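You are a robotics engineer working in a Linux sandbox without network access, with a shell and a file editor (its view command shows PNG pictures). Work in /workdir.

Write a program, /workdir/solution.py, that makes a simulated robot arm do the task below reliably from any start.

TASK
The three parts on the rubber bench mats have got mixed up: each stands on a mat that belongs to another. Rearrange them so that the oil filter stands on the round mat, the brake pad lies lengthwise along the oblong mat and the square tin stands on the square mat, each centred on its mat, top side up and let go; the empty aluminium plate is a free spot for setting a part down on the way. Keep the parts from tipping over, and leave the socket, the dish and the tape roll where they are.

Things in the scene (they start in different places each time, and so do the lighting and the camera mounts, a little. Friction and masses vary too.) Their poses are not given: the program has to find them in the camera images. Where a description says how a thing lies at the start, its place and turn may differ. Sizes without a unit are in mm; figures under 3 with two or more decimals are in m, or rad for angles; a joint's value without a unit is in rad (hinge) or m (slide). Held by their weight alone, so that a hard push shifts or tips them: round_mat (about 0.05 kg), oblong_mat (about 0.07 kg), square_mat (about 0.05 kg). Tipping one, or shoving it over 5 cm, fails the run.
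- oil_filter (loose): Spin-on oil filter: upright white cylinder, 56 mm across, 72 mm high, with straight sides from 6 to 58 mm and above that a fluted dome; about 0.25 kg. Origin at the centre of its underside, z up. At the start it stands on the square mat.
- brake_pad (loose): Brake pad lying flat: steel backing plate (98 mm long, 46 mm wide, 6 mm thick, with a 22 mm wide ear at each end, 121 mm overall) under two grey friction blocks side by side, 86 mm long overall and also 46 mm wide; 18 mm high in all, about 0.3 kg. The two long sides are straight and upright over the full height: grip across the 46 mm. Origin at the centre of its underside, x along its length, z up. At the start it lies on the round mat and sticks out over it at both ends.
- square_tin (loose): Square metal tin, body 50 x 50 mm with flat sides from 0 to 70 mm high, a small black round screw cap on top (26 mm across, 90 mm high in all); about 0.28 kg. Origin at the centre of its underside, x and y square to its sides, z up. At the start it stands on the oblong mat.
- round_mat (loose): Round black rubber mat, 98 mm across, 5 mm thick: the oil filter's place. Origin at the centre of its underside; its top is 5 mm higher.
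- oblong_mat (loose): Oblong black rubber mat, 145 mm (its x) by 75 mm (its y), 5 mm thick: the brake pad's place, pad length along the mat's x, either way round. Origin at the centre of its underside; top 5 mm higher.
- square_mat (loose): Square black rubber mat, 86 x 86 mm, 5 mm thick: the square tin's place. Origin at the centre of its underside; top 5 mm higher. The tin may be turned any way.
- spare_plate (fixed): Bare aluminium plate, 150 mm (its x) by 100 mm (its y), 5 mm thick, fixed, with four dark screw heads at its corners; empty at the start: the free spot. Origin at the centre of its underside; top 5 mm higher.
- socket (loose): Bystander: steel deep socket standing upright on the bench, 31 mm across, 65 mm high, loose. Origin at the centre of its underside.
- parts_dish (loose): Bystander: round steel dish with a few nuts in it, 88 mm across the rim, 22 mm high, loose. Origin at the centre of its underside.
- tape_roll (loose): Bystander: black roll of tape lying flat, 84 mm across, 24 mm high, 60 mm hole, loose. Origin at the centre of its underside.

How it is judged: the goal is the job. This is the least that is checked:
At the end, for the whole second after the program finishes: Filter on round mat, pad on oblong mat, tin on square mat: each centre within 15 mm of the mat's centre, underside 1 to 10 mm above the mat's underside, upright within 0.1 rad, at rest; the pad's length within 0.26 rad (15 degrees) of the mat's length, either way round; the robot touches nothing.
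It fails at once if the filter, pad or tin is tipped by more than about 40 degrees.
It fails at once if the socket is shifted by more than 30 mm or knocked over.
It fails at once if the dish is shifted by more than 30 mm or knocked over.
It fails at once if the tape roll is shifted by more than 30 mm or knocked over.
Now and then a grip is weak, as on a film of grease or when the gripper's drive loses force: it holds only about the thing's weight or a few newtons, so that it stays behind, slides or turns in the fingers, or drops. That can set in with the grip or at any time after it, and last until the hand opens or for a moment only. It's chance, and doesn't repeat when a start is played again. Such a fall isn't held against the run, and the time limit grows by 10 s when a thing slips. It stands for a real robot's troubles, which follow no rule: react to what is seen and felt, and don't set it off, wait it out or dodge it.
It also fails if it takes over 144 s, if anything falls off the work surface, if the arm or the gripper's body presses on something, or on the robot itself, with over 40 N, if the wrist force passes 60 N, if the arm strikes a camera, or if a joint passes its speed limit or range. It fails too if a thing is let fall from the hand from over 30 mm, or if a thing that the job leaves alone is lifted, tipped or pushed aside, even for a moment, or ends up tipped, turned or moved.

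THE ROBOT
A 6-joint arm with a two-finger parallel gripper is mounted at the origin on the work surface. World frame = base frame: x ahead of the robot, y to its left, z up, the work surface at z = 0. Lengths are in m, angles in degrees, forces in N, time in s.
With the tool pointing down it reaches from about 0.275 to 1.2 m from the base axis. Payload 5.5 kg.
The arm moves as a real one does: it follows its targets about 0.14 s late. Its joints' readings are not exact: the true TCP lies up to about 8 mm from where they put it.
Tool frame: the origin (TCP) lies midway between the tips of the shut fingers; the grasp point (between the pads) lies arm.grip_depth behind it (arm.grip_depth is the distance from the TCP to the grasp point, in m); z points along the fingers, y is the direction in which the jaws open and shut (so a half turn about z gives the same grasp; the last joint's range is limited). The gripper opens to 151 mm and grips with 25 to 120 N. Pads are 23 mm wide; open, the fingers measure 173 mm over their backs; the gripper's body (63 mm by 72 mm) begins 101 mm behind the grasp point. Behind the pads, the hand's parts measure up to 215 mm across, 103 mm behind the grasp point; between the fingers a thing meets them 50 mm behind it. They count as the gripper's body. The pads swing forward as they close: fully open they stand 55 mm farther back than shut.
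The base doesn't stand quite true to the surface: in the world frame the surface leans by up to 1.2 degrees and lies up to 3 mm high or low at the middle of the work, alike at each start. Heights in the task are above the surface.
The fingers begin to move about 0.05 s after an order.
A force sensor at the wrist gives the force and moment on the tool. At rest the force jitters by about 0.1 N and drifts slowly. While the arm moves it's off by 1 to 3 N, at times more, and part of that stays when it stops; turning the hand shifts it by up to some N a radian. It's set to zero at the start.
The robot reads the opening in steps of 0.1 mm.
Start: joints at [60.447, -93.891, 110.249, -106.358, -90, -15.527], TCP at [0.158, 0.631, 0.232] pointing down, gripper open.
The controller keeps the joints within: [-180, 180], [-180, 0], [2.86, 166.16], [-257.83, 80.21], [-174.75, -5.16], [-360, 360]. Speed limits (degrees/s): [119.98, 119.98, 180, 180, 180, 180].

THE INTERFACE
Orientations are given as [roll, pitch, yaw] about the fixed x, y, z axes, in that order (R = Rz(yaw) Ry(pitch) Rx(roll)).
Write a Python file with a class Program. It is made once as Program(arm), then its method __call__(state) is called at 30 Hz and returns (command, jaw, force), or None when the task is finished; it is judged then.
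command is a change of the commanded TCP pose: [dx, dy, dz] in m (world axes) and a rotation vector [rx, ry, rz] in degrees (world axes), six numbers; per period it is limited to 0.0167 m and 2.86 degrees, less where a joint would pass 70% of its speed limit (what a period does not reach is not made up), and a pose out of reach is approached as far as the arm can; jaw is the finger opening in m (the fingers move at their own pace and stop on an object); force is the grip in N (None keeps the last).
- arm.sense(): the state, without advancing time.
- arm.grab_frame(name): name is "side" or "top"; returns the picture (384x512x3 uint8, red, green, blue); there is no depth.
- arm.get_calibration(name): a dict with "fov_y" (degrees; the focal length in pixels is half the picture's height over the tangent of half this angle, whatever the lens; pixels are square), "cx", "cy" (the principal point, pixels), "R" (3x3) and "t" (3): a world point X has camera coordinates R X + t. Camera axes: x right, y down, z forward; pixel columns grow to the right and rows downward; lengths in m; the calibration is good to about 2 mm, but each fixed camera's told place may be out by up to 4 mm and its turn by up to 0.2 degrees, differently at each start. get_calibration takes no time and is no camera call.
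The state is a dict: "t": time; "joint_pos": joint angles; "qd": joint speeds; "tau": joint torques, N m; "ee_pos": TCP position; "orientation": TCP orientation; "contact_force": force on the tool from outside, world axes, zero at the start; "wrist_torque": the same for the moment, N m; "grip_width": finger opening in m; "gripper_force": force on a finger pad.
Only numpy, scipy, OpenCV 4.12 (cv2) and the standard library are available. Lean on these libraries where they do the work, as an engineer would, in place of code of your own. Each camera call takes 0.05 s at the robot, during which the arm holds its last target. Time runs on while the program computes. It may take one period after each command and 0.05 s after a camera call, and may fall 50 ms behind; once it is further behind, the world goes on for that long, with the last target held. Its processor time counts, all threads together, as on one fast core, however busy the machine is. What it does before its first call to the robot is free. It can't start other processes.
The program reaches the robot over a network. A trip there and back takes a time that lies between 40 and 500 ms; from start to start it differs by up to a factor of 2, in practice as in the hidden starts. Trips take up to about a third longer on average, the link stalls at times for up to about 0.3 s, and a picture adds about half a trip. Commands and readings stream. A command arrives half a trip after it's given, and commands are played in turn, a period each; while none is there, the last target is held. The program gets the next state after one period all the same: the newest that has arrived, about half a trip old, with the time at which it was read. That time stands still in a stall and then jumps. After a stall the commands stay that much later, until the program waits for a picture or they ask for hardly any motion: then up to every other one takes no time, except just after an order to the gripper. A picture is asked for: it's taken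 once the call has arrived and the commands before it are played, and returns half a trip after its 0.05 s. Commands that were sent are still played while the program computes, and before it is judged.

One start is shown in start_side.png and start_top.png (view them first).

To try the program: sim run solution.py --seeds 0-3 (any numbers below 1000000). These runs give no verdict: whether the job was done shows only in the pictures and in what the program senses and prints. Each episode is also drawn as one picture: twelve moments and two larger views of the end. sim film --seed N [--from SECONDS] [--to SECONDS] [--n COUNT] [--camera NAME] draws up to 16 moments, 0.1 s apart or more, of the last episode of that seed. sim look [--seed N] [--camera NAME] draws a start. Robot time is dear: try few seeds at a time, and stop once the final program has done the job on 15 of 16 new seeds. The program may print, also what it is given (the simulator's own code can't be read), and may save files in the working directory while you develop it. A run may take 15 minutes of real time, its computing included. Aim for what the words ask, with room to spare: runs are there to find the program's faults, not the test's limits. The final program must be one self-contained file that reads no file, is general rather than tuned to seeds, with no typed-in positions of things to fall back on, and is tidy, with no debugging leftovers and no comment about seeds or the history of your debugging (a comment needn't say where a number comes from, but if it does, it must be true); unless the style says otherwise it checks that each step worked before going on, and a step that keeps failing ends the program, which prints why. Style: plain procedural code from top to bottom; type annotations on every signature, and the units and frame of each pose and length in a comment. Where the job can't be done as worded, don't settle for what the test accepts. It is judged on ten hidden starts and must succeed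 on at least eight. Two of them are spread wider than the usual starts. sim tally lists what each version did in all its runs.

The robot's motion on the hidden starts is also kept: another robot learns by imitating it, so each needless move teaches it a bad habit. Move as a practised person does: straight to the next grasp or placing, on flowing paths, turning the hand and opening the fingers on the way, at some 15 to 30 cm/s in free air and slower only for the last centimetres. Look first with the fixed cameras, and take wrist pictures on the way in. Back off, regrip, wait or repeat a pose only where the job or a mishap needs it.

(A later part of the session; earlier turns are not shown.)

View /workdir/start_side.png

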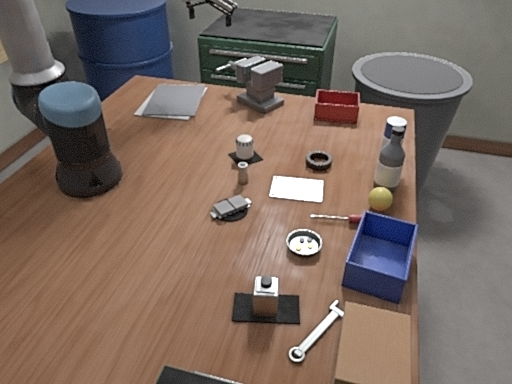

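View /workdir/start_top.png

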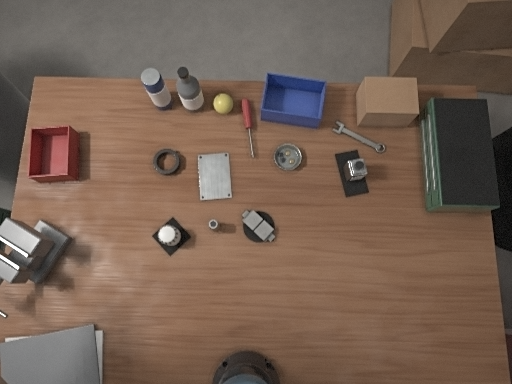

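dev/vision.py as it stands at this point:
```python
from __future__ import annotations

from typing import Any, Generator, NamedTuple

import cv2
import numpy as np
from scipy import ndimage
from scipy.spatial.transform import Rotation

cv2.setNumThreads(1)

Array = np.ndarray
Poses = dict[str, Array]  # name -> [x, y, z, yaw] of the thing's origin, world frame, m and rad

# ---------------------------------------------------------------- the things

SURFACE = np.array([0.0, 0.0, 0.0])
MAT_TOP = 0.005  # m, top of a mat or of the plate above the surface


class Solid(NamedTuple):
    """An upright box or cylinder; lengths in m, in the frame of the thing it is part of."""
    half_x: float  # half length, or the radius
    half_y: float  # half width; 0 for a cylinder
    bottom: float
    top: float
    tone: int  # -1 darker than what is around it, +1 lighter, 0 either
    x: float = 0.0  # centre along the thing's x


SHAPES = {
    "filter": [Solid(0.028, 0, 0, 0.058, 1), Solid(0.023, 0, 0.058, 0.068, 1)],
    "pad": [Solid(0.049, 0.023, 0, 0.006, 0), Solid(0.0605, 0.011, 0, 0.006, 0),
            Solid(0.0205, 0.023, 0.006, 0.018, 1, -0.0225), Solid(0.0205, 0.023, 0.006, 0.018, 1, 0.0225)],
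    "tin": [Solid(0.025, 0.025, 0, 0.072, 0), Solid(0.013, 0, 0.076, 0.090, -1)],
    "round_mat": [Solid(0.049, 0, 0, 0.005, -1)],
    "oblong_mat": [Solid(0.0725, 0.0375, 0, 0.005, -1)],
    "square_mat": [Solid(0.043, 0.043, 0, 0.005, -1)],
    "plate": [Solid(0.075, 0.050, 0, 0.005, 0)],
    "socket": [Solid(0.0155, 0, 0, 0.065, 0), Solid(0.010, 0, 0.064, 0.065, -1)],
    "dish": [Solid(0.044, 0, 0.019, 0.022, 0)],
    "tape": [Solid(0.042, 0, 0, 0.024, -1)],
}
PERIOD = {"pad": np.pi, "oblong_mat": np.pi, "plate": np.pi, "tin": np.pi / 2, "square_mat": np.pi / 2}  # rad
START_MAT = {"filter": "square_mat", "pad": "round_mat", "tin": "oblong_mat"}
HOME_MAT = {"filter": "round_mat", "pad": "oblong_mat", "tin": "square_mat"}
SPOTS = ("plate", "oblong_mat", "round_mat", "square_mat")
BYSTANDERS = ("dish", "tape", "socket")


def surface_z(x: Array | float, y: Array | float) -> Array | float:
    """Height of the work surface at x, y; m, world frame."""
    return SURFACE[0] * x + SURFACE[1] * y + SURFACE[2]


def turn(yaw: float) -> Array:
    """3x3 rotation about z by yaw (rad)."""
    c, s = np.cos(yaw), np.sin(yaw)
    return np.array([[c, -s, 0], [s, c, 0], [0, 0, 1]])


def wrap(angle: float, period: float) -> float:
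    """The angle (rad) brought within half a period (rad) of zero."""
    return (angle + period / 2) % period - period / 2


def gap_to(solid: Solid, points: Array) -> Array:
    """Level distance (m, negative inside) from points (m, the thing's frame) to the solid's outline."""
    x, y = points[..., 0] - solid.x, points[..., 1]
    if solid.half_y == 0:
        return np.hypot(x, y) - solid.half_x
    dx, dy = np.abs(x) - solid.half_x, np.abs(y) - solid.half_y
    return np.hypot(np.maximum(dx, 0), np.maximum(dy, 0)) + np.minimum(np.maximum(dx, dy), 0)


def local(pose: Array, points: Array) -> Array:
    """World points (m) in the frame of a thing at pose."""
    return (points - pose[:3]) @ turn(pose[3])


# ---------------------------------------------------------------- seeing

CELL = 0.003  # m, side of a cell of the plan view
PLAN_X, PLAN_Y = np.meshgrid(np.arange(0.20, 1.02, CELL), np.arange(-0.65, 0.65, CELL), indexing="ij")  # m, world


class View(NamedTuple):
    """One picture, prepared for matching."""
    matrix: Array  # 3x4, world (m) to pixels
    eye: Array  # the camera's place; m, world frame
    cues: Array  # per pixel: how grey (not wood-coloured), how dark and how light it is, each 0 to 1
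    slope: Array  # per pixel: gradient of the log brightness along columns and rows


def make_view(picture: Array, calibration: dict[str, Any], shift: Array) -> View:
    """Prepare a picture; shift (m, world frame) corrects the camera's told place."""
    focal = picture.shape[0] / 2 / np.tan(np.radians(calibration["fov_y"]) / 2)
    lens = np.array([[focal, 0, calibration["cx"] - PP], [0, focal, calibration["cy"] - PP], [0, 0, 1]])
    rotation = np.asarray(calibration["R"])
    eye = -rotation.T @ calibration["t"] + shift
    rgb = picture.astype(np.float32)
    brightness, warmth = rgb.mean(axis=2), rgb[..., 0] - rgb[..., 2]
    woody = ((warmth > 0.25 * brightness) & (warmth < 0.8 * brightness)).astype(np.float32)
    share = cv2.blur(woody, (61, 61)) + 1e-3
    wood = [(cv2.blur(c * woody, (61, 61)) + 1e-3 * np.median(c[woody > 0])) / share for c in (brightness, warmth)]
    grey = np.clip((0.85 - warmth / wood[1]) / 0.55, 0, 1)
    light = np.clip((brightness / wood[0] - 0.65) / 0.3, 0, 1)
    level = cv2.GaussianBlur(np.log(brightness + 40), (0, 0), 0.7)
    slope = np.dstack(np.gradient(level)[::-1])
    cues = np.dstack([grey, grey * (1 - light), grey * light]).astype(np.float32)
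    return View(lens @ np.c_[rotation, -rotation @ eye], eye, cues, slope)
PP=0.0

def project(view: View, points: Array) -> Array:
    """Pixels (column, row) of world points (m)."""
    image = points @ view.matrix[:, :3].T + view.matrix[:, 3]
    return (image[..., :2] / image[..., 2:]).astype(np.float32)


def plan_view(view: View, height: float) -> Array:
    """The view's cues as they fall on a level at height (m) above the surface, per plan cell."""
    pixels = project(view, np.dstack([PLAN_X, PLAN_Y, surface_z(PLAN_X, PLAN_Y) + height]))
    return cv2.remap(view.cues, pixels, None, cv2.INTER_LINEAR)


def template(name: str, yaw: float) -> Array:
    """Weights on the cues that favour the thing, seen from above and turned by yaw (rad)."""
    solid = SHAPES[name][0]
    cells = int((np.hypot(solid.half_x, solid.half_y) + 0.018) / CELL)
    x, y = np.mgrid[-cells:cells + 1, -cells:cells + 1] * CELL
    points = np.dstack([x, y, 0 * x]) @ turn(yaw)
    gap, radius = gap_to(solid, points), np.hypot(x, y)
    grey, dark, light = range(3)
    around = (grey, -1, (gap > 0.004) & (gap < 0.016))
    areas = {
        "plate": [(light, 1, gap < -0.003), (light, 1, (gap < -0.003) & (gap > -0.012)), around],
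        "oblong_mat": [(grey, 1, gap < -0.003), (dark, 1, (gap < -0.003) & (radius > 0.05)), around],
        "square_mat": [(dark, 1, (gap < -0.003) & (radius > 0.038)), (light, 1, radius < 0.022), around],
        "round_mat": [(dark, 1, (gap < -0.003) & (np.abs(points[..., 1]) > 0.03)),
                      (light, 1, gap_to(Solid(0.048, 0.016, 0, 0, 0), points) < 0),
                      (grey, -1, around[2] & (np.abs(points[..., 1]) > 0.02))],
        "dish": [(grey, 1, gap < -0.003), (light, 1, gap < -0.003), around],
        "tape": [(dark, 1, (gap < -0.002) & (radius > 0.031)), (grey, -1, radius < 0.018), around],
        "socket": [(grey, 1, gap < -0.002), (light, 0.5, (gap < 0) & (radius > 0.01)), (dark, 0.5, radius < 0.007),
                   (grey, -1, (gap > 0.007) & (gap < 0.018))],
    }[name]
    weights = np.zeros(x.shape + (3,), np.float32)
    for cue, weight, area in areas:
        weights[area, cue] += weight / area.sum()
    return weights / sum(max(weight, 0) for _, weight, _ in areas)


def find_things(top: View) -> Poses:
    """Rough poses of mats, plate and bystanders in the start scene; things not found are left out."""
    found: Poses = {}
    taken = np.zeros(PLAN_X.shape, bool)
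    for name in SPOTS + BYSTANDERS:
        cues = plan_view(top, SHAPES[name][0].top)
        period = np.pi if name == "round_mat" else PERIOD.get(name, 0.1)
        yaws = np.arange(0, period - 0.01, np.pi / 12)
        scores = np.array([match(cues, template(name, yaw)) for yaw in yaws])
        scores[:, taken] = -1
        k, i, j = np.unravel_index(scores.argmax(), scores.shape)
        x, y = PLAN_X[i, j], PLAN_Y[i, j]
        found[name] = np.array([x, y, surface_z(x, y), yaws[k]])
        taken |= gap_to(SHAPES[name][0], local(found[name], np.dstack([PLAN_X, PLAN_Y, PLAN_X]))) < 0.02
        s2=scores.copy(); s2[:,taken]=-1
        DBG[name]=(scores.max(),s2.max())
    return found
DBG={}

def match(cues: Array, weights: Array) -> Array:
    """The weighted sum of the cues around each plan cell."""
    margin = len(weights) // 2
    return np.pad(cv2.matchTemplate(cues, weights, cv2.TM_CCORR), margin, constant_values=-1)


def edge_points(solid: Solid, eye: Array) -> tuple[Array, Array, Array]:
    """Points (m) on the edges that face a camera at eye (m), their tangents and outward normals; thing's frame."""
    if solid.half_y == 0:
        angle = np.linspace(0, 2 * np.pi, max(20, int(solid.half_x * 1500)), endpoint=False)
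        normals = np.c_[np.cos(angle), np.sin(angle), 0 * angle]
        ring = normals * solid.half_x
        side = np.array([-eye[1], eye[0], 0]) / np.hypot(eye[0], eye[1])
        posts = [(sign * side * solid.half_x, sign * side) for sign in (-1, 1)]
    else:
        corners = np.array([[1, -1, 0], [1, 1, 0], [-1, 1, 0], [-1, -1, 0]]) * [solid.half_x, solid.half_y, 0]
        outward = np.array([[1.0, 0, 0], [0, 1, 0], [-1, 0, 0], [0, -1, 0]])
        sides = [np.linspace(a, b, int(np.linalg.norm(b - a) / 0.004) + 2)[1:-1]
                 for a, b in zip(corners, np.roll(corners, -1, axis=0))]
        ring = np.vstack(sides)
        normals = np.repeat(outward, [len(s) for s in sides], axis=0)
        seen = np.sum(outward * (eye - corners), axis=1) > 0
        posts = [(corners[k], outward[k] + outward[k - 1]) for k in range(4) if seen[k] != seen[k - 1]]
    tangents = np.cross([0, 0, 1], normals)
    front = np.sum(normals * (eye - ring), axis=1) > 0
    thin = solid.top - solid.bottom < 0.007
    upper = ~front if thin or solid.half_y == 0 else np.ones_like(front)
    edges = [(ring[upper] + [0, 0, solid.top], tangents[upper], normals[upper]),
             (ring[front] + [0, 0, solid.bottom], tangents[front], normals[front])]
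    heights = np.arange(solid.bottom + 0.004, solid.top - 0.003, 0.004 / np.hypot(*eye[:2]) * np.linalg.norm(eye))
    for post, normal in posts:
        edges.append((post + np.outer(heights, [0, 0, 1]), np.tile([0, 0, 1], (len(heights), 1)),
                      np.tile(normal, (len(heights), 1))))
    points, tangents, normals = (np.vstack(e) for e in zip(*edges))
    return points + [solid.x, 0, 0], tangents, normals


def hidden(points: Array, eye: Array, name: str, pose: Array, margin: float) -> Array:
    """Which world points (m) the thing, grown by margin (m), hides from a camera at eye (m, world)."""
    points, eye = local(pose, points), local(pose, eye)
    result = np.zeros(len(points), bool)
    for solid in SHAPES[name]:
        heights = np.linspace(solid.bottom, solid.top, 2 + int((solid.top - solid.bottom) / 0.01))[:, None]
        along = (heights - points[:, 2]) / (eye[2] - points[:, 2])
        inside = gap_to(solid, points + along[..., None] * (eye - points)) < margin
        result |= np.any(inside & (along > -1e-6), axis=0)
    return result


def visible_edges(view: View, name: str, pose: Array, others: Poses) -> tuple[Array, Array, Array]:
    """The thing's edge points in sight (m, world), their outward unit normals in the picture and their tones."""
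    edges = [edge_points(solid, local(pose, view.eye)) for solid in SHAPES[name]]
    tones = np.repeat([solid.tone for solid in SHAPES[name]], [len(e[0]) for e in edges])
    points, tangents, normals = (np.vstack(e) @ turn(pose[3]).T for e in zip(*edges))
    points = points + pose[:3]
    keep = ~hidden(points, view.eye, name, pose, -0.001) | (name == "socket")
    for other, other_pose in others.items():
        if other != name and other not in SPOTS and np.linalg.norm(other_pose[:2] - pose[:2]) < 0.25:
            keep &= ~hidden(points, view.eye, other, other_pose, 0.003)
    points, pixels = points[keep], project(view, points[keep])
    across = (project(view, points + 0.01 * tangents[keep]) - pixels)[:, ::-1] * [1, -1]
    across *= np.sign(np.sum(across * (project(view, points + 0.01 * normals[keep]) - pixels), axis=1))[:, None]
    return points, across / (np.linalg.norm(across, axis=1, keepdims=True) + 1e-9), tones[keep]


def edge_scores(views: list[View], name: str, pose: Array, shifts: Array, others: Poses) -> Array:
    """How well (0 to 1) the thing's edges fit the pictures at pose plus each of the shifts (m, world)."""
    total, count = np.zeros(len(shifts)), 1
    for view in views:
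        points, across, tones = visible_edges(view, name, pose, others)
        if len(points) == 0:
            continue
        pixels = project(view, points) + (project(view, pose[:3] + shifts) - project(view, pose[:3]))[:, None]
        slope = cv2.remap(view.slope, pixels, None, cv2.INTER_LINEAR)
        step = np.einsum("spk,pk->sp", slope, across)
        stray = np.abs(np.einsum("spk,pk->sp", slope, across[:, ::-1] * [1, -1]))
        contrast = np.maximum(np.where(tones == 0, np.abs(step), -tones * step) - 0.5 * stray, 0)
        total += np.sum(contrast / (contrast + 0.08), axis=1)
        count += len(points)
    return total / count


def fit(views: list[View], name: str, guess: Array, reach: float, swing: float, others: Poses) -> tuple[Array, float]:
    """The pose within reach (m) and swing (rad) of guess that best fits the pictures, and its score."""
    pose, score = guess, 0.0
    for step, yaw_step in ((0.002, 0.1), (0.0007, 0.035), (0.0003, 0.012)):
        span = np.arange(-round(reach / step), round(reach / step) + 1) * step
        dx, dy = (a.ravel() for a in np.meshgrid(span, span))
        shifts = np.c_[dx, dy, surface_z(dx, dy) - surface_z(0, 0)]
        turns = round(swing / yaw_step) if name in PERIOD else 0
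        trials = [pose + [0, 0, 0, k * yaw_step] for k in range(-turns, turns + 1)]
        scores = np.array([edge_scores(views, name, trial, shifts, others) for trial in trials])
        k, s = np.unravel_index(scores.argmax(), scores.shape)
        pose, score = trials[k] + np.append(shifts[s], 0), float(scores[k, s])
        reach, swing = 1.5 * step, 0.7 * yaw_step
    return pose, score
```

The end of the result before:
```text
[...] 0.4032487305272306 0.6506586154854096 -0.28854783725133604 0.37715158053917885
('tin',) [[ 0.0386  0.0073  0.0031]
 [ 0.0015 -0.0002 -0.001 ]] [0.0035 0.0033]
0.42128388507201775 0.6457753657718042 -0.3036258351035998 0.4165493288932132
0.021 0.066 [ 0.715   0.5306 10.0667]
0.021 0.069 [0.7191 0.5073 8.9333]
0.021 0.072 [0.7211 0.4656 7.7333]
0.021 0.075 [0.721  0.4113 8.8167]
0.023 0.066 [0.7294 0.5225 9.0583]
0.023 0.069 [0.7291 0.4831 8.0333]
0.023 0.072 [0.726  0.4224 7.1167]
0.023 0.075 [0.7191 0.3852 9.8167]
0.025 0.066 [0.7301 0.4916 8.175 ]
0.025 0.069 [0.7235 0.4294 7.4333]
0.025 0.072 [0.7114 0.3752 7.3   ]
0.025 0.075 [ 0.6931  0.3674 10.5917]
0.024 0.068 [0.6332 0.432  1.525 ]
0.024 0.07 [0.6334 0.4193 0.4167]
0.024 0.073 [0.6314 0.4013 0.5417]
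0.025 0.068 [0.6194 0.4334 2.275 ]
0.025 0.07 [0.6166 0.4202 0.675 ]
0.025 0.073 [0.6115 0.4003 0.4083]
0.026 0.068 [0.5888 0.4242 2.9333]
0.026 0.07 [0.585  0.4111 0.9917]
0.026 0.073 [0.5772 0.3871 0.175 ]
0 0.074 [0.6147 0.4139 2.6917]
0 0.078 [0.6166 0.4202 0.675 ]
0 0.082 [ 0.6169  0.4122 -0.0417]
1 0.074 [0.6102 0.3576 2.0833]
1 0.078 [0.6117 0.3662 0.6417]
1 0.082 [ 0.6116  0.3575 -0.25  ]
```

```bash
cd /workdir; cat > dev/probe.py <<'E'
import pickle,time,numpy as np
from scipy.spatial.transform import Rotation as Ro
class Program:
    def __init__(s,arm): s.arm=arm; s.g=s.run(); s.log=[]; s.pics=[]; s.n=0
    def __call__(s,st):
        s.st=st; s.n+=1
        if s.n==1: s.p=np.array(st['ee_pos']); s.yaw=st['orientation'][2]; s.jaw=.15
        s.log.append((s.n,st,s.p.copy(),s.yaw,s.jaw))
        d=next(s.g,None)
        if d is None:
            pickle.dump((s.log,s.pics,[s.arm.get_calibration(n) for n in('top','side')]),open(f'/workdir/data/probe_{time.time_ns()}.pkl','wb')); return None
        s.p=s.p+d[:3]; s.yaw+=d[3]
        return [*d[:3],0,0,d[3]],s.jaw,40
    def go(s,p,yaw,v=.3):
        d=np.r_[np.array(p)-s.p,yaw-s.yaw]; n=int(max(np.linalg.norm(d[:3])/v,abs(d[3])/50,.3)*30*1.3)
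        u=np.linspace(0,1,n+1);u=np.diff(u*u*(3-2*u))
        for k in u: yield d*k
    def wait(s,n):
        for _ in range(n): yield np.zeros(4)
    def touch(s):
        yield from s.wait(12)
        f0=s.st['contact_force'][2]
        while s.st['contact_force'][2]-f0<3 and s.p[2]>-.06: yield np.array([0,0,-.008/30,0])
        z=s.st['ee_pos'].copy()
        yield from s.wait(10)
        print('touch',np.round(z,4),'jaw',s.st['grip_width'],'cmd',round(s.p[2],4),'z',round(s.st['ee_pos'][2],4),'F',np.round(s.st['contact_force'],1),round(f0,1),'t',s.st['t'])
        yield from s.go(s.p+[0,0,.004],s.yaw)
        yield from s.wait(8)
        s.pics.append((s.st,s.arm.grab_frame('top'),s.arm.grab_frame('side')))
    def run(s):
        s.pics.append((s.st,s.arm.grab_frame('top'),s.arm.grab_frame('side')))
        s.jaw=0
        for k,(x,y) in enumerate(PTS):
            yield from s.go([x,y,.15],90)
            yield from s.go([x,y,.022],90,.15)
            yield from s.touch()
            if k==0:
                for j in JAWS:
                    s.jaw=j; yield from s.wait(20); yield from s.touch()
                yield from s.go([x,y,.05],90); s.jaw=0
            yield from s.go([x,y,.15],90)
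PTS=[(.32,.1),(.33,-.35),(.5,-.38),(.7,.38),(.35,.35)];JAWS=[.046,.056,.07,.09]
E
python3 - <<'E'
import pickle,numpy as np
np.set_printoptions(precision=3,suppress=True)
for i,n,p,q,s in pickle.load(open('/workdir/data/R.pkl','rb')):
    if i in(2,3): print(i,n,p)
E
sim run dev/probe.py --seeds 3
```

```text
2 plate [0.44  0.236 0.    0.685]
2 oblong_mat [0.456 0.003 0.    2.607]
2 round_mat [0.603 0.208 0.    0.524]
2 square_mat [ 0.478 -0.147  0.     0.035]
2 dish [ 0.653 -0.061  0.     0.   ]
2 tape [0.727 0.209 0.    0.   ]
2 socket [0.466 0.13  0.    0.   ]
2 filter [ 0.479 -0.147  0.005  0.   ]
2 pad [0.602 0.206 0.005 0.389]
2 tin [0.457 0.005 0.005 2.883]
3 plate [0.48  0.277 0.    0.327]
3 oblong_mat [0.463 0.045 0.    2.421]
3 round_mat [0.63  0.142 0.    0.524]
3 square_mat [ 0.447 -0.171  0.     1.   ]
3 dish [ 0.695 -0.086  0.     0.   ]
3 tape [0.685 0.276 0.    0.   ]
3 socket [0.402 0.16  0.    0.   ]
3 filter [ 0.443 -0.171  0.005  1.047]
3 pad [0.634 0.143 0.005 0.624]
3 tin [0.463 0.047 0.005 1.879]
seed 3: stopped at 7.67 s: the force at the wrist passed 60 N (7.67 s)
  peaks (forces smoothed over 0.04 s; joint_speed as a share of its limit): {'wrist_N': 61.07, 'joint_speed': 0.46}
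seed 3 drawn, picture: /workdir/pics/film_25_3.png
1 run
```

View /workdir/pics/film_25_3.png

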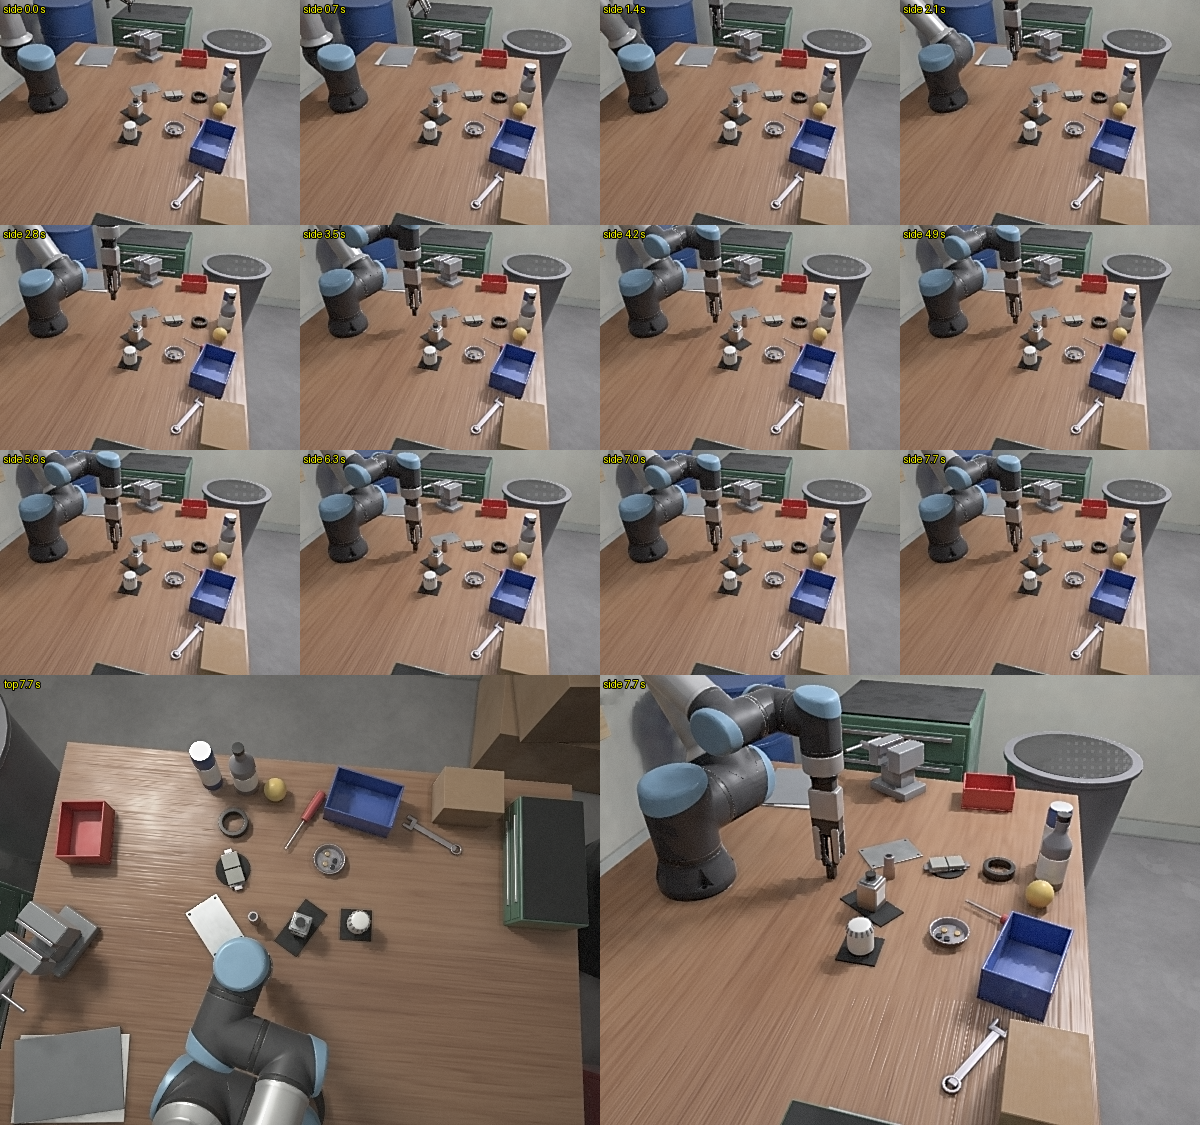

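```bash
cd /workdir; python3 - <<'E'
s=open('dev/probe.py').read()
s=s.replace("s.n=0\n","s.n=0; s.fn=f'/workdir/data/probe_{time.time_ns()}.pkl'\n")
s=s.replace("""open(f'/workdir/data/probe_{time.time_ns()}.pkl','wb')""","open(s.fn,'wb')")
s=s.replace("f0<3 and","f0<1.5 and").replace("-.008/30","-.003/30")
s=s.replace("""        yield from s.wait(10)
        print('touch',np.round(z,4),'jaw',s.st['grip_width'],'cmd',round(s.p[2],4),'z',round(s.st['ee_pos'][2],4),'F',np.round(s.st['contact_force'],1),round(f0,1),'t',s.st['t'])
        yield from s.go(s.p+[0,0,.004],s.yaw)
        yield from s.wait(8)
""","""        c=s.p[2]; F=[]
        yield np.array([0,0,.002,0])
        for _ in range(12):
            F.append(round(float(s.st['contact_force'][2]-f0))); yield np.zeros(4)
        print('touch',np.round(z,4),'jaw',s.st['grip_width'],'cmd',round(c,4),F,round(f0,1),'t',s.st['t'])
        pickle.dump((s.log,s.pics,[s.arm.get_calibration(n) for n in('top','side')]),open(s.fn,'wb'))
""").replace("x,y,.022]","x,y,.010]").replace("(.32,.1),","(.35,-.1),").replace("(.7,.38)","(.7,-.3),(.7,.38)").replace("[x,y,.15]","[x,y,.12]")
open('dev/probe.py','w').write(s)
E
sim run dev/probe.py --seeds 3
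```

```text
seed 3: ran (64.3 s, 0.26 s of it while the program computed)
  peaks (forces smoothed over 0.04 s; joint_speed as a share of its limit): {'wrist_N': 36.48, 'joint_speed': 0.55}
  printed:
    touch [ 0.35   -0.1    -0.0025] jaw 0.0 cmd -0.0033 [6, 12, 16, 21, 25, 7, 0, 0, 0, 0, 0, 0] -0.4 t 9.7167
    touch [ 0.35   -0.1    -0.0058] jaw 0.045962 cmd -0.0066 [8, 12, 15, 19, 21, 18, 0, 0, 0, 0, 0, 0] -0.2 t 13.2417
    touch [ 0.35   -0.1    -0.0074] jaw 0.056012 cmd -0.0086 [8, 11, 15, 18, 22, 26, 30, 33, 34, 19, 4, 1] -0.7 t 16.3333
    touch [ 0.35   -0.1    -0.0104] jaw 0.069948 cmd -0.011 [7, 10, 14, 8, 0, 0, 0, 0, 0, 0, 0, 0] -0.2 t 19.5917
    touch [ 0.35   -0.1    -0.0162] jaw 0.090048 cmd -0.0168 [8, 12, 17, 13, 0, 0, 0, 0, 0, 0, 0, 0] -0.1 t 23.9583
    touch [ 0.33   -0.35   -0.0023] jaw 0.0 cmd -0.003 [9, 14, 18, 21, 5, 0, 0, 0, 0, 1, 0, 0] -0.6 t 32.1333
    touch [ 0.5  -0.38  0.  ] jaw 0.0 cmd -0.0006 [6, 9, 12, 5, 0, 0, 0, 0, 0, 0, 0, 0] -0.2 t 38.925
    touch [ 0.7    -0.3     0.0026] jaw 0.0 cmd 0.002 [4, 6, 8, 3, 0, 0, 0, 0, 0, 0, 0, 0] 0.0 t 45.0667
    touch [0.7   0.38  0.002] jaw -0.0 cmd 0.0013 [5, 6, 6, 2, 0, 0, 0, 0, 0, 0, 0, 0] -0.3 t 53.4833
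    touch [ 0.35    0.35   -0.0027] jaw -0.0 cmd -0.0036 [7, 12, 16, 20, 24, 24, 2, 0, 0, 0, 0, 1] -0.3 t 62.1
seed 3 drawn, picture: /workdir/pics/film_26_3.png
1 run
```

```bash
cd /workdir; sed -i 's/^PTS=.*/PTS=[(.33,.35),(.35,-.2),(.7,-.4)];JAWS=[]/' dev/probe.py; sim run dev/probe.py --seeds 0-1; cat > dev/pv.py <<'E'
import sys,pickle,glob; sys.path.insert(0,'dev')
from vision import *
T=[]
for f in sorted(glob.glob('data/probe_*')):
    log,pics,cal=pickle.load(open(f,'rb'))
    for st,t,s in pics[1:]:
        v=make_view(s,cal[1],np.zeros(3)); p=st['ee_pos']; w=st['grip_width']/2; r=.08-np.sqrt(.0064-w*w)
        u=np.round(project(v,p+[0,0,.08]))
        im=cv2.resize(cv2.getRectSubPix(s[...,::-1].copy(),(71,101),(float(u[0]),float(u[1]))),None,fx=5,fy=5,interpolation=cv2.INTER_CUBIC)
        for q in project(v,p+np.array([[w,-.0115,r],[-w,-.0115,r],[0,0,.119],[0,0,.17]])):
            cv2.circle(im,tuple(np.round((q-u+[35.5,50.5])*5-.5).astype(int).tolist()),2,(0,255,0),-1)
        T.append(im)
T+= [T[0]*0]*(-len(T)%6)
cv2.imwrite('pics/pv.png',np.vstack([np.hstack(T[i:i+6]) for i in range(0,len(T),6)]))
E
python3 dev/pv.py
```

View /workdir/pics/pv.png

```text
seed 0: ran (24.34 s)
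  peaks (forces smoothed over 0.04 s; joint_speed as a share of its limit): {'wrist_N': 22.02, 'joint_speed': 0.52}
  printed:
    touch [ 0.3301  0.35   -0.003 ] jaw -0.0 cmd -0.0037 [11, 14, 19, 13, 0, 0, 0, 0, 0, 0, 0, 0] -0.3 t 8.075
    touch [ 0.35   -0.2    -0.0022] jaw 0.0 cmd -0.003 [4, 9, 14, 18, 19, 1, 0, 0, 0, 0, 0, -1] 0.0 t 17.5667
    touch [ 0.7001 -0.3999  0.0106] jaw -0.0 cmd 0.0094 [3, 4, 6, 4, -6, -11, -13, -14, -13, -13, -13, -13] 13.4 t 22.0333
seed 1: ran (24.17 s)
  peaks (forces smoothed over 0.04 s; joint_speed as a share of its limit): {'wrist_N': 25.3, 'joint_speed': 0.52}
  printed:
    touch [ 0.33   0.35  -0.003] jaw 0.0 cmd -0.0037 [10, 14, 19, 13, 0, 0, 0, 0, 0, 0, 0, 0] 0.2 t 8.0667
    touch [ 0.35   -0.2    -0.0023] jaw 0.0 cmd -0.0031 [9, 14, 19, 22, 23, 3, -1, 0, 0, 0, 0, 0] 0.4 t 17.5917
    touch [ 0.7001 -0.3999  0.0106] jaw 0.0 cmd 0.0094 [4, 5, 6, 2, -8, -13, -13, -13, -13, -14, -14, -13] 13.6 t 22.05
seed 0 drawn, picture: /workdir/pics/film_28_0.png
seed 1 drawn, picture: /workdir/pics/film_28_1.png
2 run
```

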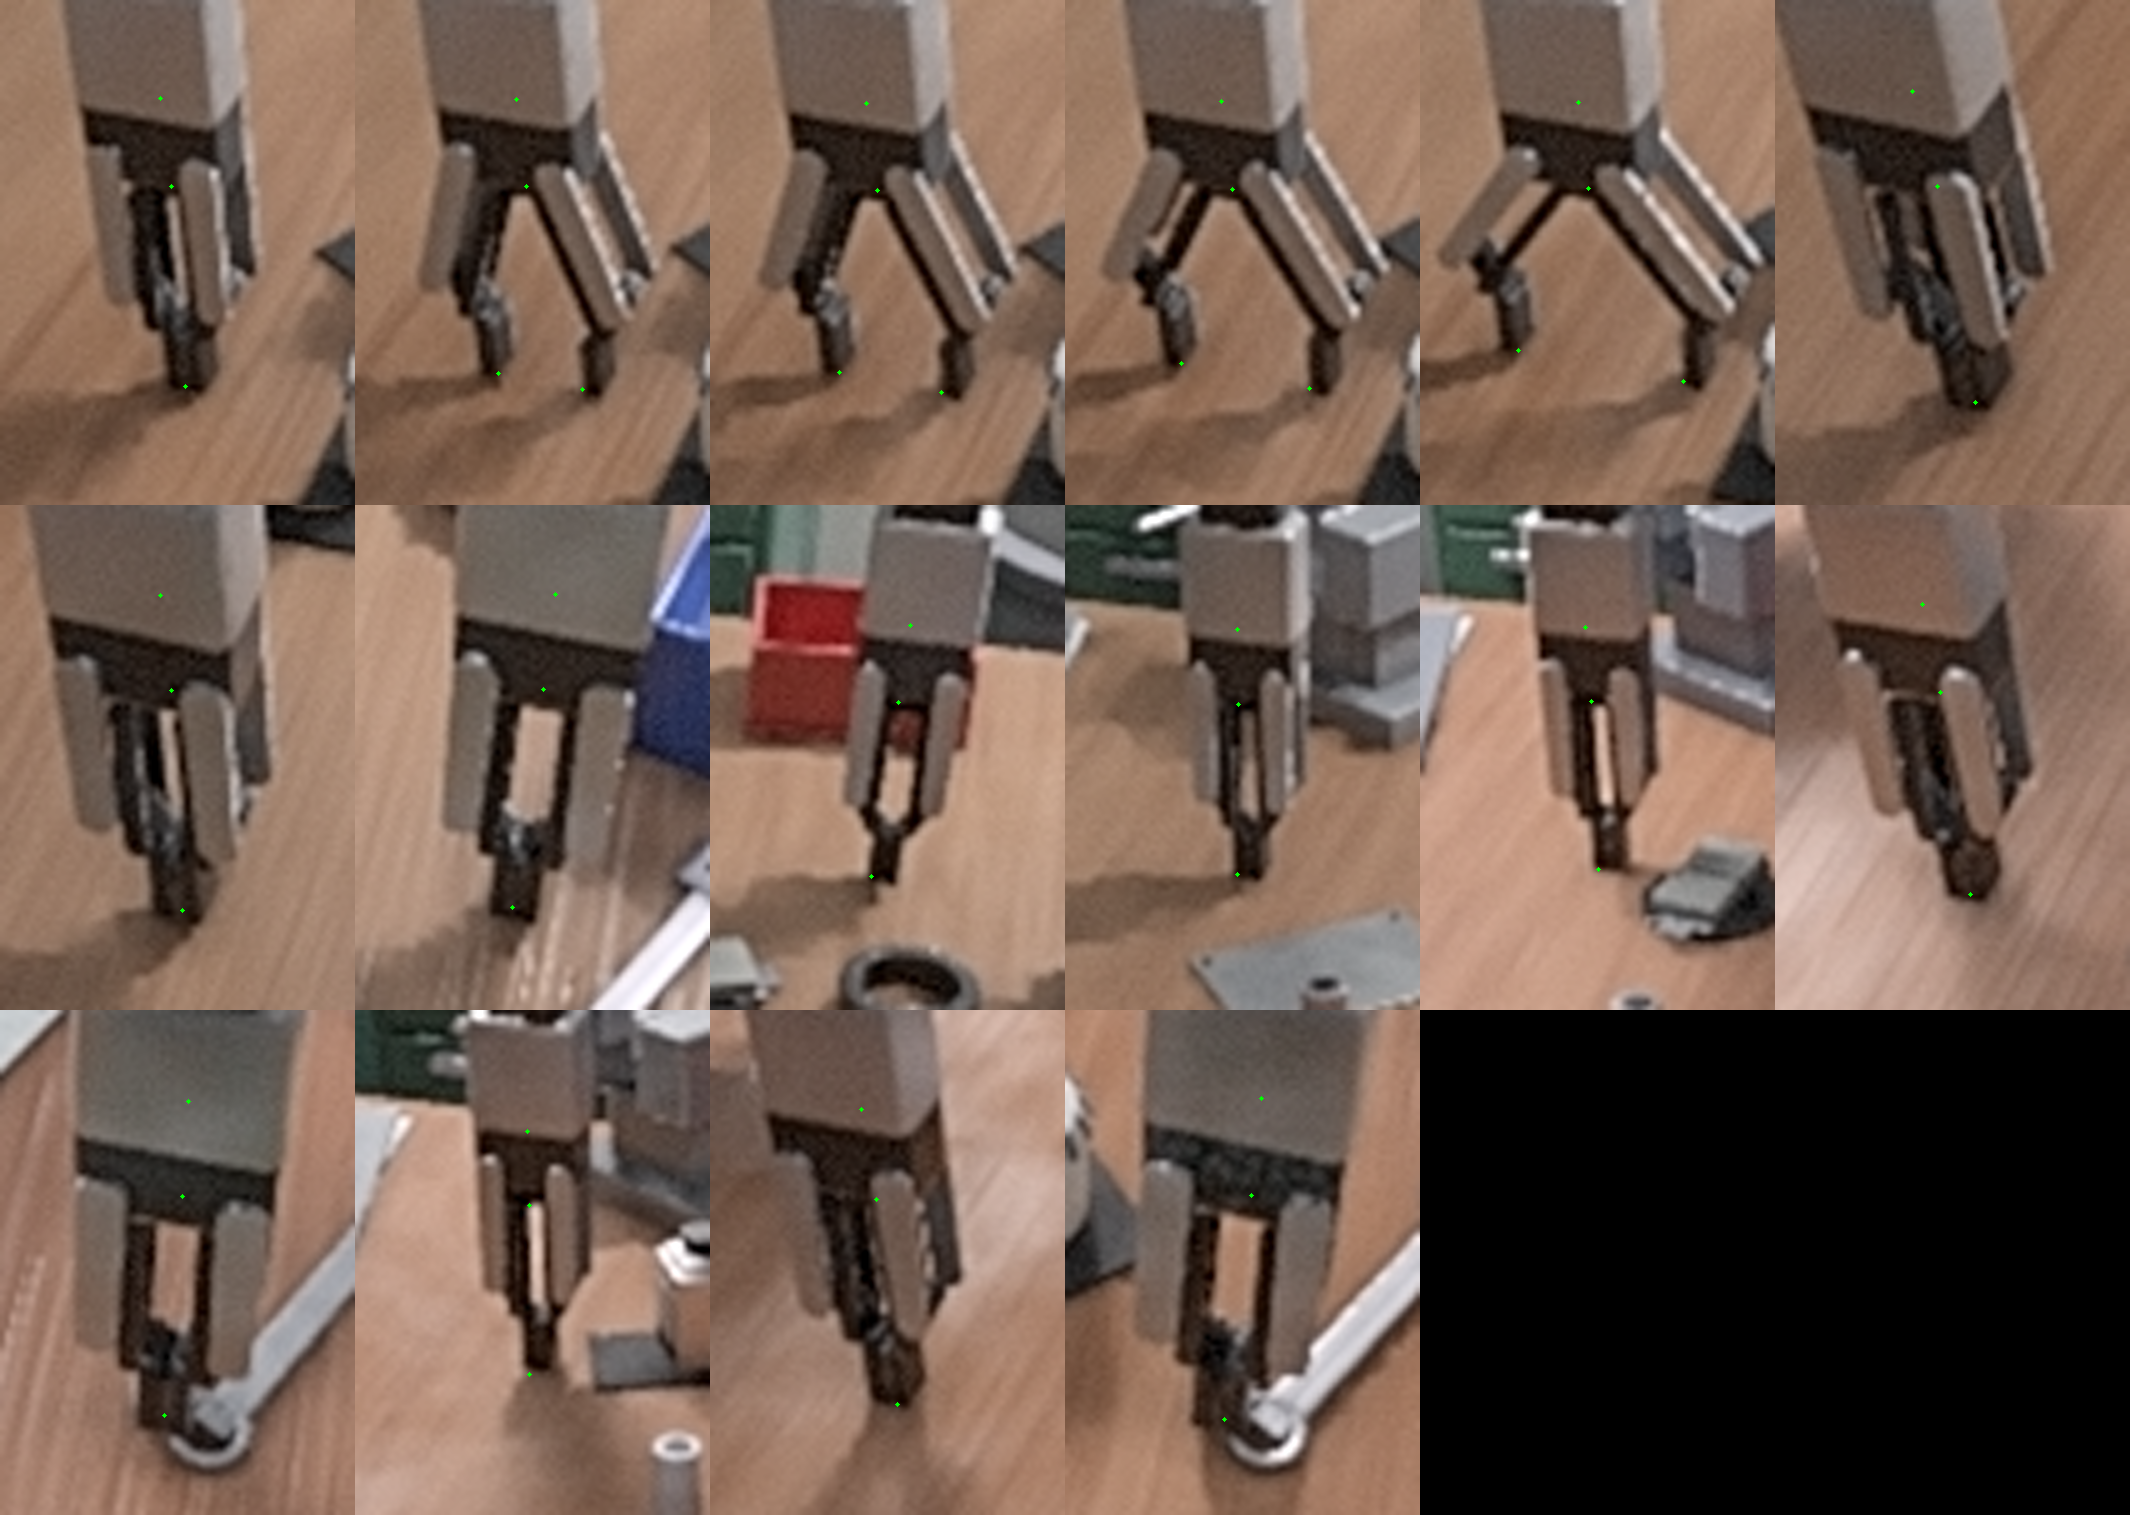

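```bash
cd /workdir; cat > dev/an.py <<'E'
import sys,pickle,glob; sys.path.insert(0,'dev')
from vision import *
np.set_printoptions(precision=4,suppress=True,linewidth=200)
log,pics,cal=pickle.load(open(sorted(glob.glob('data/probe_*'))[0],'rb'))
for n,st,p,yaw,jaw in log[:150:4]: print(n,round(st['t'],3),p,st['ee_pos'],round(st['grip_width'],4),st['contact_force'].round(1),st['wrist_torque'].round(2),round(st['gripper_force'],1))
R=pickle.load(open('data/R.pkl','rb'))
G={}
for i in range(24):
    P={n:p for j,n,p,q,s in R if j==i}
    for a in SPOTS:
        for b in BYSTANDERS:
            G.setdefault((a,b),[]).append(gap_to(SHAPES[a][0],local(P[a],P[b][:3]))-SHAPES[b][0].half_x)
    for p,m in START_MAT.items(): G.setdefault(p,[]).append(-np.linalg.norm((P[p]-P[m])[:2]))
    G.setdefault('mm',[]).append(min(np.linalg.norm((P[a]-P[b])[:2]) for a in SPOTS for b in SPOTS if a<b))
for k in G: print(k,np.sort(G[k])[:3])
E
python3 dev/an.py
sed -i 's|level = cv2.GaussianBlur(np.log(brightness + 40), (0, 0), 0.7)|level = cv2.GaussianBlur(brightness / wood[0], (0, 0), 0.7).astype(np.float32)|' dev/vision.py; python3 dev/tv.py >/dev/null; python3 dev/plane.py
```

```text
1 0.0 [0.1575 0.6306 0.232 ] [0.1575 0.6306 0.232 ] 0.1507 [0. 0. 0.] [-0.  0.  0.] 0.0
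5 0.35 [0.1585 0.6272 0.2315] [0.1576 0.6306 0.232 ] 0.1479 [-0.1  0.2  0. ] [ 0.04  0.01 -0.  ] 0.0
9 0.483 [0.1611 0.6171 0.2299] [0.1581 0.6286 0.2317] 0.132 [-0.1 -0.1  0.1] [ 0.09  0.03 -0.  ] 0.0
13 0.617 [0.1653 0.601  0.2275] [0.1599 0.6218 0.2307] 0.1097 [-0.5  0.4  0.5] [ 0.11  0.04 -0.  ] 0.0
17 0.75 [0.171  0.5796 0.2242] [0.1634 0.6088 0.2287] 0.0833 [-0.1  0.7 -0.3] [0.12 0.02 0.  ] 0.0
21 0.883 [0.1779 0.5532 0.2201] [0.1684 0.59   0.2259] 0.0618 [ 0.1  1.3 -0.6] [ 0.09  0.02 -0.  ] 0.0
25 1.017 [0.186  0.5226 0.2155] [0.1748 0.5661 0.2223] 0.0405 [-0.1  1.3 -0.6] [0.08 0.03 0.  ] 0.0
29 1.15 [0.195  0.4884 0.2102] [0.1824 0.5376 0.218 ] 0.0192 [-0.6  0.8 -0.6] [ 0.06  0.03 -0.  ] 0.0
33 1.283 [0.2049 0.451  0.2045] [0.191  0.5052 0.2131] 0.0003 [ 0.3  0.2 -0.6] [0.05 0.02 0.  ] 0.0
37 1.417 [0.2154 0.4111 0.1983] [0.2006 0.4693 0.2077] 0.0 [0.6 0.2 0. ] [0.05 0.01 0.01] 0.0
41 1.55 [0.2264 0.3692 0.1919] [0.2109 0.4306 0.2018] 0.0 [ 0.3 -1.3 -0.5] [0.04 0.01 0.01] 0.0
45 1.683 [0.2378 0.326  0.1853] [0.2218 0.3897 0.1956] -0.0 [1.5 0.4 0.5] [0.04 0.02 0.01] 0.0
49 1.817 [0.2494 0.2819 0.1786] [0.2331 0.3471 0.1891] 0.0 [ 0.2 -0.1 -0.5] [0.02 0.01 0.  ] 0.0
53 1.95 [0.2611 0.2377 0.1718] [0.2447 0.3035 0.1824] 0.0 [ 0.6 -2.  -0.1] [ 0.01  0.01 -0.  ] 0.0
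57 2.083 [0.2726 0.1938 0.165 ] [0.2563 0.2594 0.1755] -0.0 [-1.2  0.5  0.4] [0.01 0.   0.  ] 0.0
61 2.217 [0.2839 0.1508 0.1585] [0.268  0.2154 0.1687] -0.0 [-0.  -0.2  0.2] [ 0.01 -0.    0.  ] 0.0
65 2.35 [0.2948 0.1094 0.1521] [0.2794 0.1722 0.162 ] 0.0 [ 0.6  0.8 -0.3] [-0.01 -0.    0.01] 0.0
69 2.483 [0.3052 0.0701 0.1461] [0.2905 0.1302 0.1555] 0.0 [-0.5 -0.9 -0.6] [-0.02 -0.    0.  ] 0.0
73 2.617 [0.3149 0.0334 0.1404] [0.301  0.09   0.1491] 0.0 [-0.2  0.  -1.6] [-0.01 -0.   -0.  ] 0.0
77 2.75 [ 0.3237 -0.      0.1353] [0.3109 0.0521 0.1433] 0.0 [ 0.6 -0.4 -0.3] [-0.02 -0.02  0.  ] 0.0
81 2.883 [ 0.3315 -0.0296  0.1308] [0.32   0.0171 0.138 ] 0.0 [-0.4 -0.9 -0.9] [-0.04 -0.02 -0.  ] 0.0
85 3.017 [ 0.3381 -0.0548  0.1269] [ 0.3281 -0.0144  0.1332] -0.0 [-0.3 -1.  -0.7] [-0.05 -0.03 -0.01] 0.0
89 3.15 [ 0.3434 -0.0749  0.1238] [ 0.3351 -0.0418  0.129 ] 0.0 [-0.7 -0.1 -0.5] [-0.06 -0.03  0.  ] 0.0
93 3.283 [ 0.3472 -0.0896  0.1216] [ 0.3409 -0.0645  0.1255] 0.0 [ 0.8 -0.7 -0.5] [-0.06 -0.03 -0.  ] 0.0
97 3.417 [ 0.3495 -0.098   0.1203] [ 0.3454 -0.0819  0.1228] 0.0 [-0.3 -0.4 -0.2] [-0.08 -0.04  0.  ] 0.0
101 3.55 [ 0.35   -0.1     0.1196] [ 0.3483 -0.0935  0.121 ] 0.0 [-0.5  0.  -0. ] [-0.09 -0.03  0.01] 0.0
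105 3.683 [ 0.35   -0.1     0.1107] [ 0.3497 -0.0987  0.12  ] -0.0 [ 0.  -0.6  0.1] [-0.06 -0.02  0.  ] 0.0
109 3.808 [ 0.35   -0.1     0.0932] [ 0.3501 -0.1     0.1156] -0.0 [0.4 0.4 0.7] [ 0.01 -0.02  0.  ] 0.0
113 3.95 [ 0.35   -0.1     0.0709] [ 0.3502 -0.1002  0.1017] 0.0 [0.2 0.1 0.7] [ 0.03 -0.01  0.01] 0.0
117 4.083 [ 0.35   -0.1     0.0476] [ 0.3503 -0.1003  0.0818] -0.0 [-0.5  0.1  0.4] [ 0.03 -0.01  0.  ] 0.0
121 4.208 [ 0.35   -0.1     0.0272] [ 0.3503 -0.1002  0.0605] 0.0 [ 1.2  0.2 -0.3] [ 0.03 -0.01 -0.  ] 0.0
125 4.35 [ 0.35   -0.1     0.0135] [ 0.3501 -0.1001  0.0373] 0.0 [-0.4 -0.9 -1.2] [ 0.02 -0.01  0.  ] 0.0
129 4.483 [ 0.35 -0.1   0.01] [ 0.35   -0.1     0.0204] 0.0 [-0.2  0.4 -0.8] [ 0.03 -0.02 -0.  ] 0.0
133 4.617 [ 0.35 -0.1   0.01] [ 0.3498 -0.0998  0.012 ] 0.0 [-0.2 -0.  -1.1] [ 0.04 -0.01  0.  ] 0.0
137 4.75 [ 0.35 -0.1   0.01] [ 0.3499 -0.0999  0.0102] 0.0 [-0.1  0.  -0.2] [ 0.02 -0.    0.  ] 0.0
141 4.875 [ 0.35   -0.1     0.0099] [ 0.35 -0.1   0.01] 0.0 [-0.2  0.4 -0.4] [ 0.03 -0.02  0.  ] 0.0
145 5.017 [ 0.35   -0.1     0.0095] [ 0.35 -0.1   0.01] -0.0 [-0.4  0.1 -0.2] [ 0.03 -0.01  0.  ] 0.0
149 5.142 [ 0.35   -0.1     0.0091] [ 0.35   -0.1     0.0097] 0.0 [-0.2  0.1 -0.1] [ 0.03 -0.01  0.01] 0.0
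('plate', 'dish') [0.0342 0.0426 0.0462]
('plate', 'tape') [0.0352 0.0592 0.0645]
('plate', 'socket') [0.0285 0.0309 0.033 ]
('oblong_mat', 'dish') [0.023  0.0357 0.0436]
('oblong_mat', 'tape') [0.0359 0.0361 0.04  ]
('oblong_mat', 'socket') [0.0342 0.0607 0.0608]
('round_mat', 'dish') [0.0227 0.0336 0.0405]
('round_mat', 'tape') [0.0331 0.053  0.061 ]
('round_mat', 'socket') [0.0517 0.0585 0.0723]
('square_mat', 'dish') [0.0251 0.0304 0.038 ]
('square_mat', 'tape') [0.0376 0.0523 0.0556]
('square_mat', 'socket') [0.0343 0.0476 0.0637]
filter [-0.0055 -0.0054 -0.0048]
pad [-0.0078 -0.0057 -0.0048]
tin [-0.0047 -0.0043 -0.0042]
mm [0.1385 0.144  0.152 ]
('oblong_mat', 'square_mat', 'round_mat') [[ 0.0039  0.0017  0.0016]
 [-0.0016 -0.0019 -0.0015]] [0.004  0.0031]
0.40358563369148465 0.6703880989867536 -0.38462360727560446 0.416819847342847
('filter',) [[-0.0216  0.0024  0.0047]
 [-0.      0.0012 -0.0005]] [0.0033 0.0027]
0.42085173939124243 0.6654581231901204 -0.38342657123927043 0.3859539295928082
('pad',) [[ 0.0069  0.0043  0.0022]
 [-0.0009 -0.0055 -0.0008]] [0.0033 0.003 ]
0.4032487305272306 0.6509591929952074 -0.2884662091482507 0.3772957572715732
('tin',) [[ 0.0376  0.0073  0.0031]
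 [ 0.0023 -0.0004 -0.001 ]] [0.0037 0.0035]
0.4214269591884845 0.6458187881854514 -0.3035917917233441 0.41672855455987273
0.021 0.066 [ 0.7738  0.5848 10.1333]
0.021 0.069 [0.7762 0.5587 8.8583]
0.021 0.072 [0.7768 0.5157 7.5917]
0.021 0.075 [0.7759 0.4494 8.0083]
0.023 0.066 [0.7827 0.5737 9.2333]
0.023 0.069 [0.7816 0.5316 8.025 ]
0.023 0.072 [0.7776 0.468  6.575 ]
0.023 0.075 [0.7694 0.4152 8.875 ]
0.025 0.066 [0.7803 0.5409 8.4333]
0.025 0.069 [0.7721 0.4772 7.05  ]
0.025 0.072 [0.759  0.4129 3.3333]
0.025 0.075 [ 0.7396  0.396  10.    ]
0.024 0.068 [0.6773 0.4657 1.75  ]
0.024 0.07 [0.6773 0.4547 0.625 ]
0.024 0.073 [0.6754 0.4381 0.6167]
0.025 0.068 [0.6612 0.469  2.3667]
0.025 0.07 [0.6582 0.4561 0.65  ]
0.025 0.073 [0.6523 0.4371 0.5333]
0.026 0.068 [0.6276 0.4606 2.9583]
0.026 0.07 [0.6237 0.4476 1.025 ]
0.026 0.073 [ 0.6159  0.4226 -0.5417]
0 0.074 [0.6569 0.4501 2.4917]
0 0.078 [0.6582 0.4561 0.65  ]
0 0.082 [0.6581 0.4476 0.2   ]
1 0.074 [0.6521 0.3891 2.2   ]
1 0.078 [0.6529 0.3977 0.5667]
1 0.082 [ 0.6524  0.3885 -0.1917]
```

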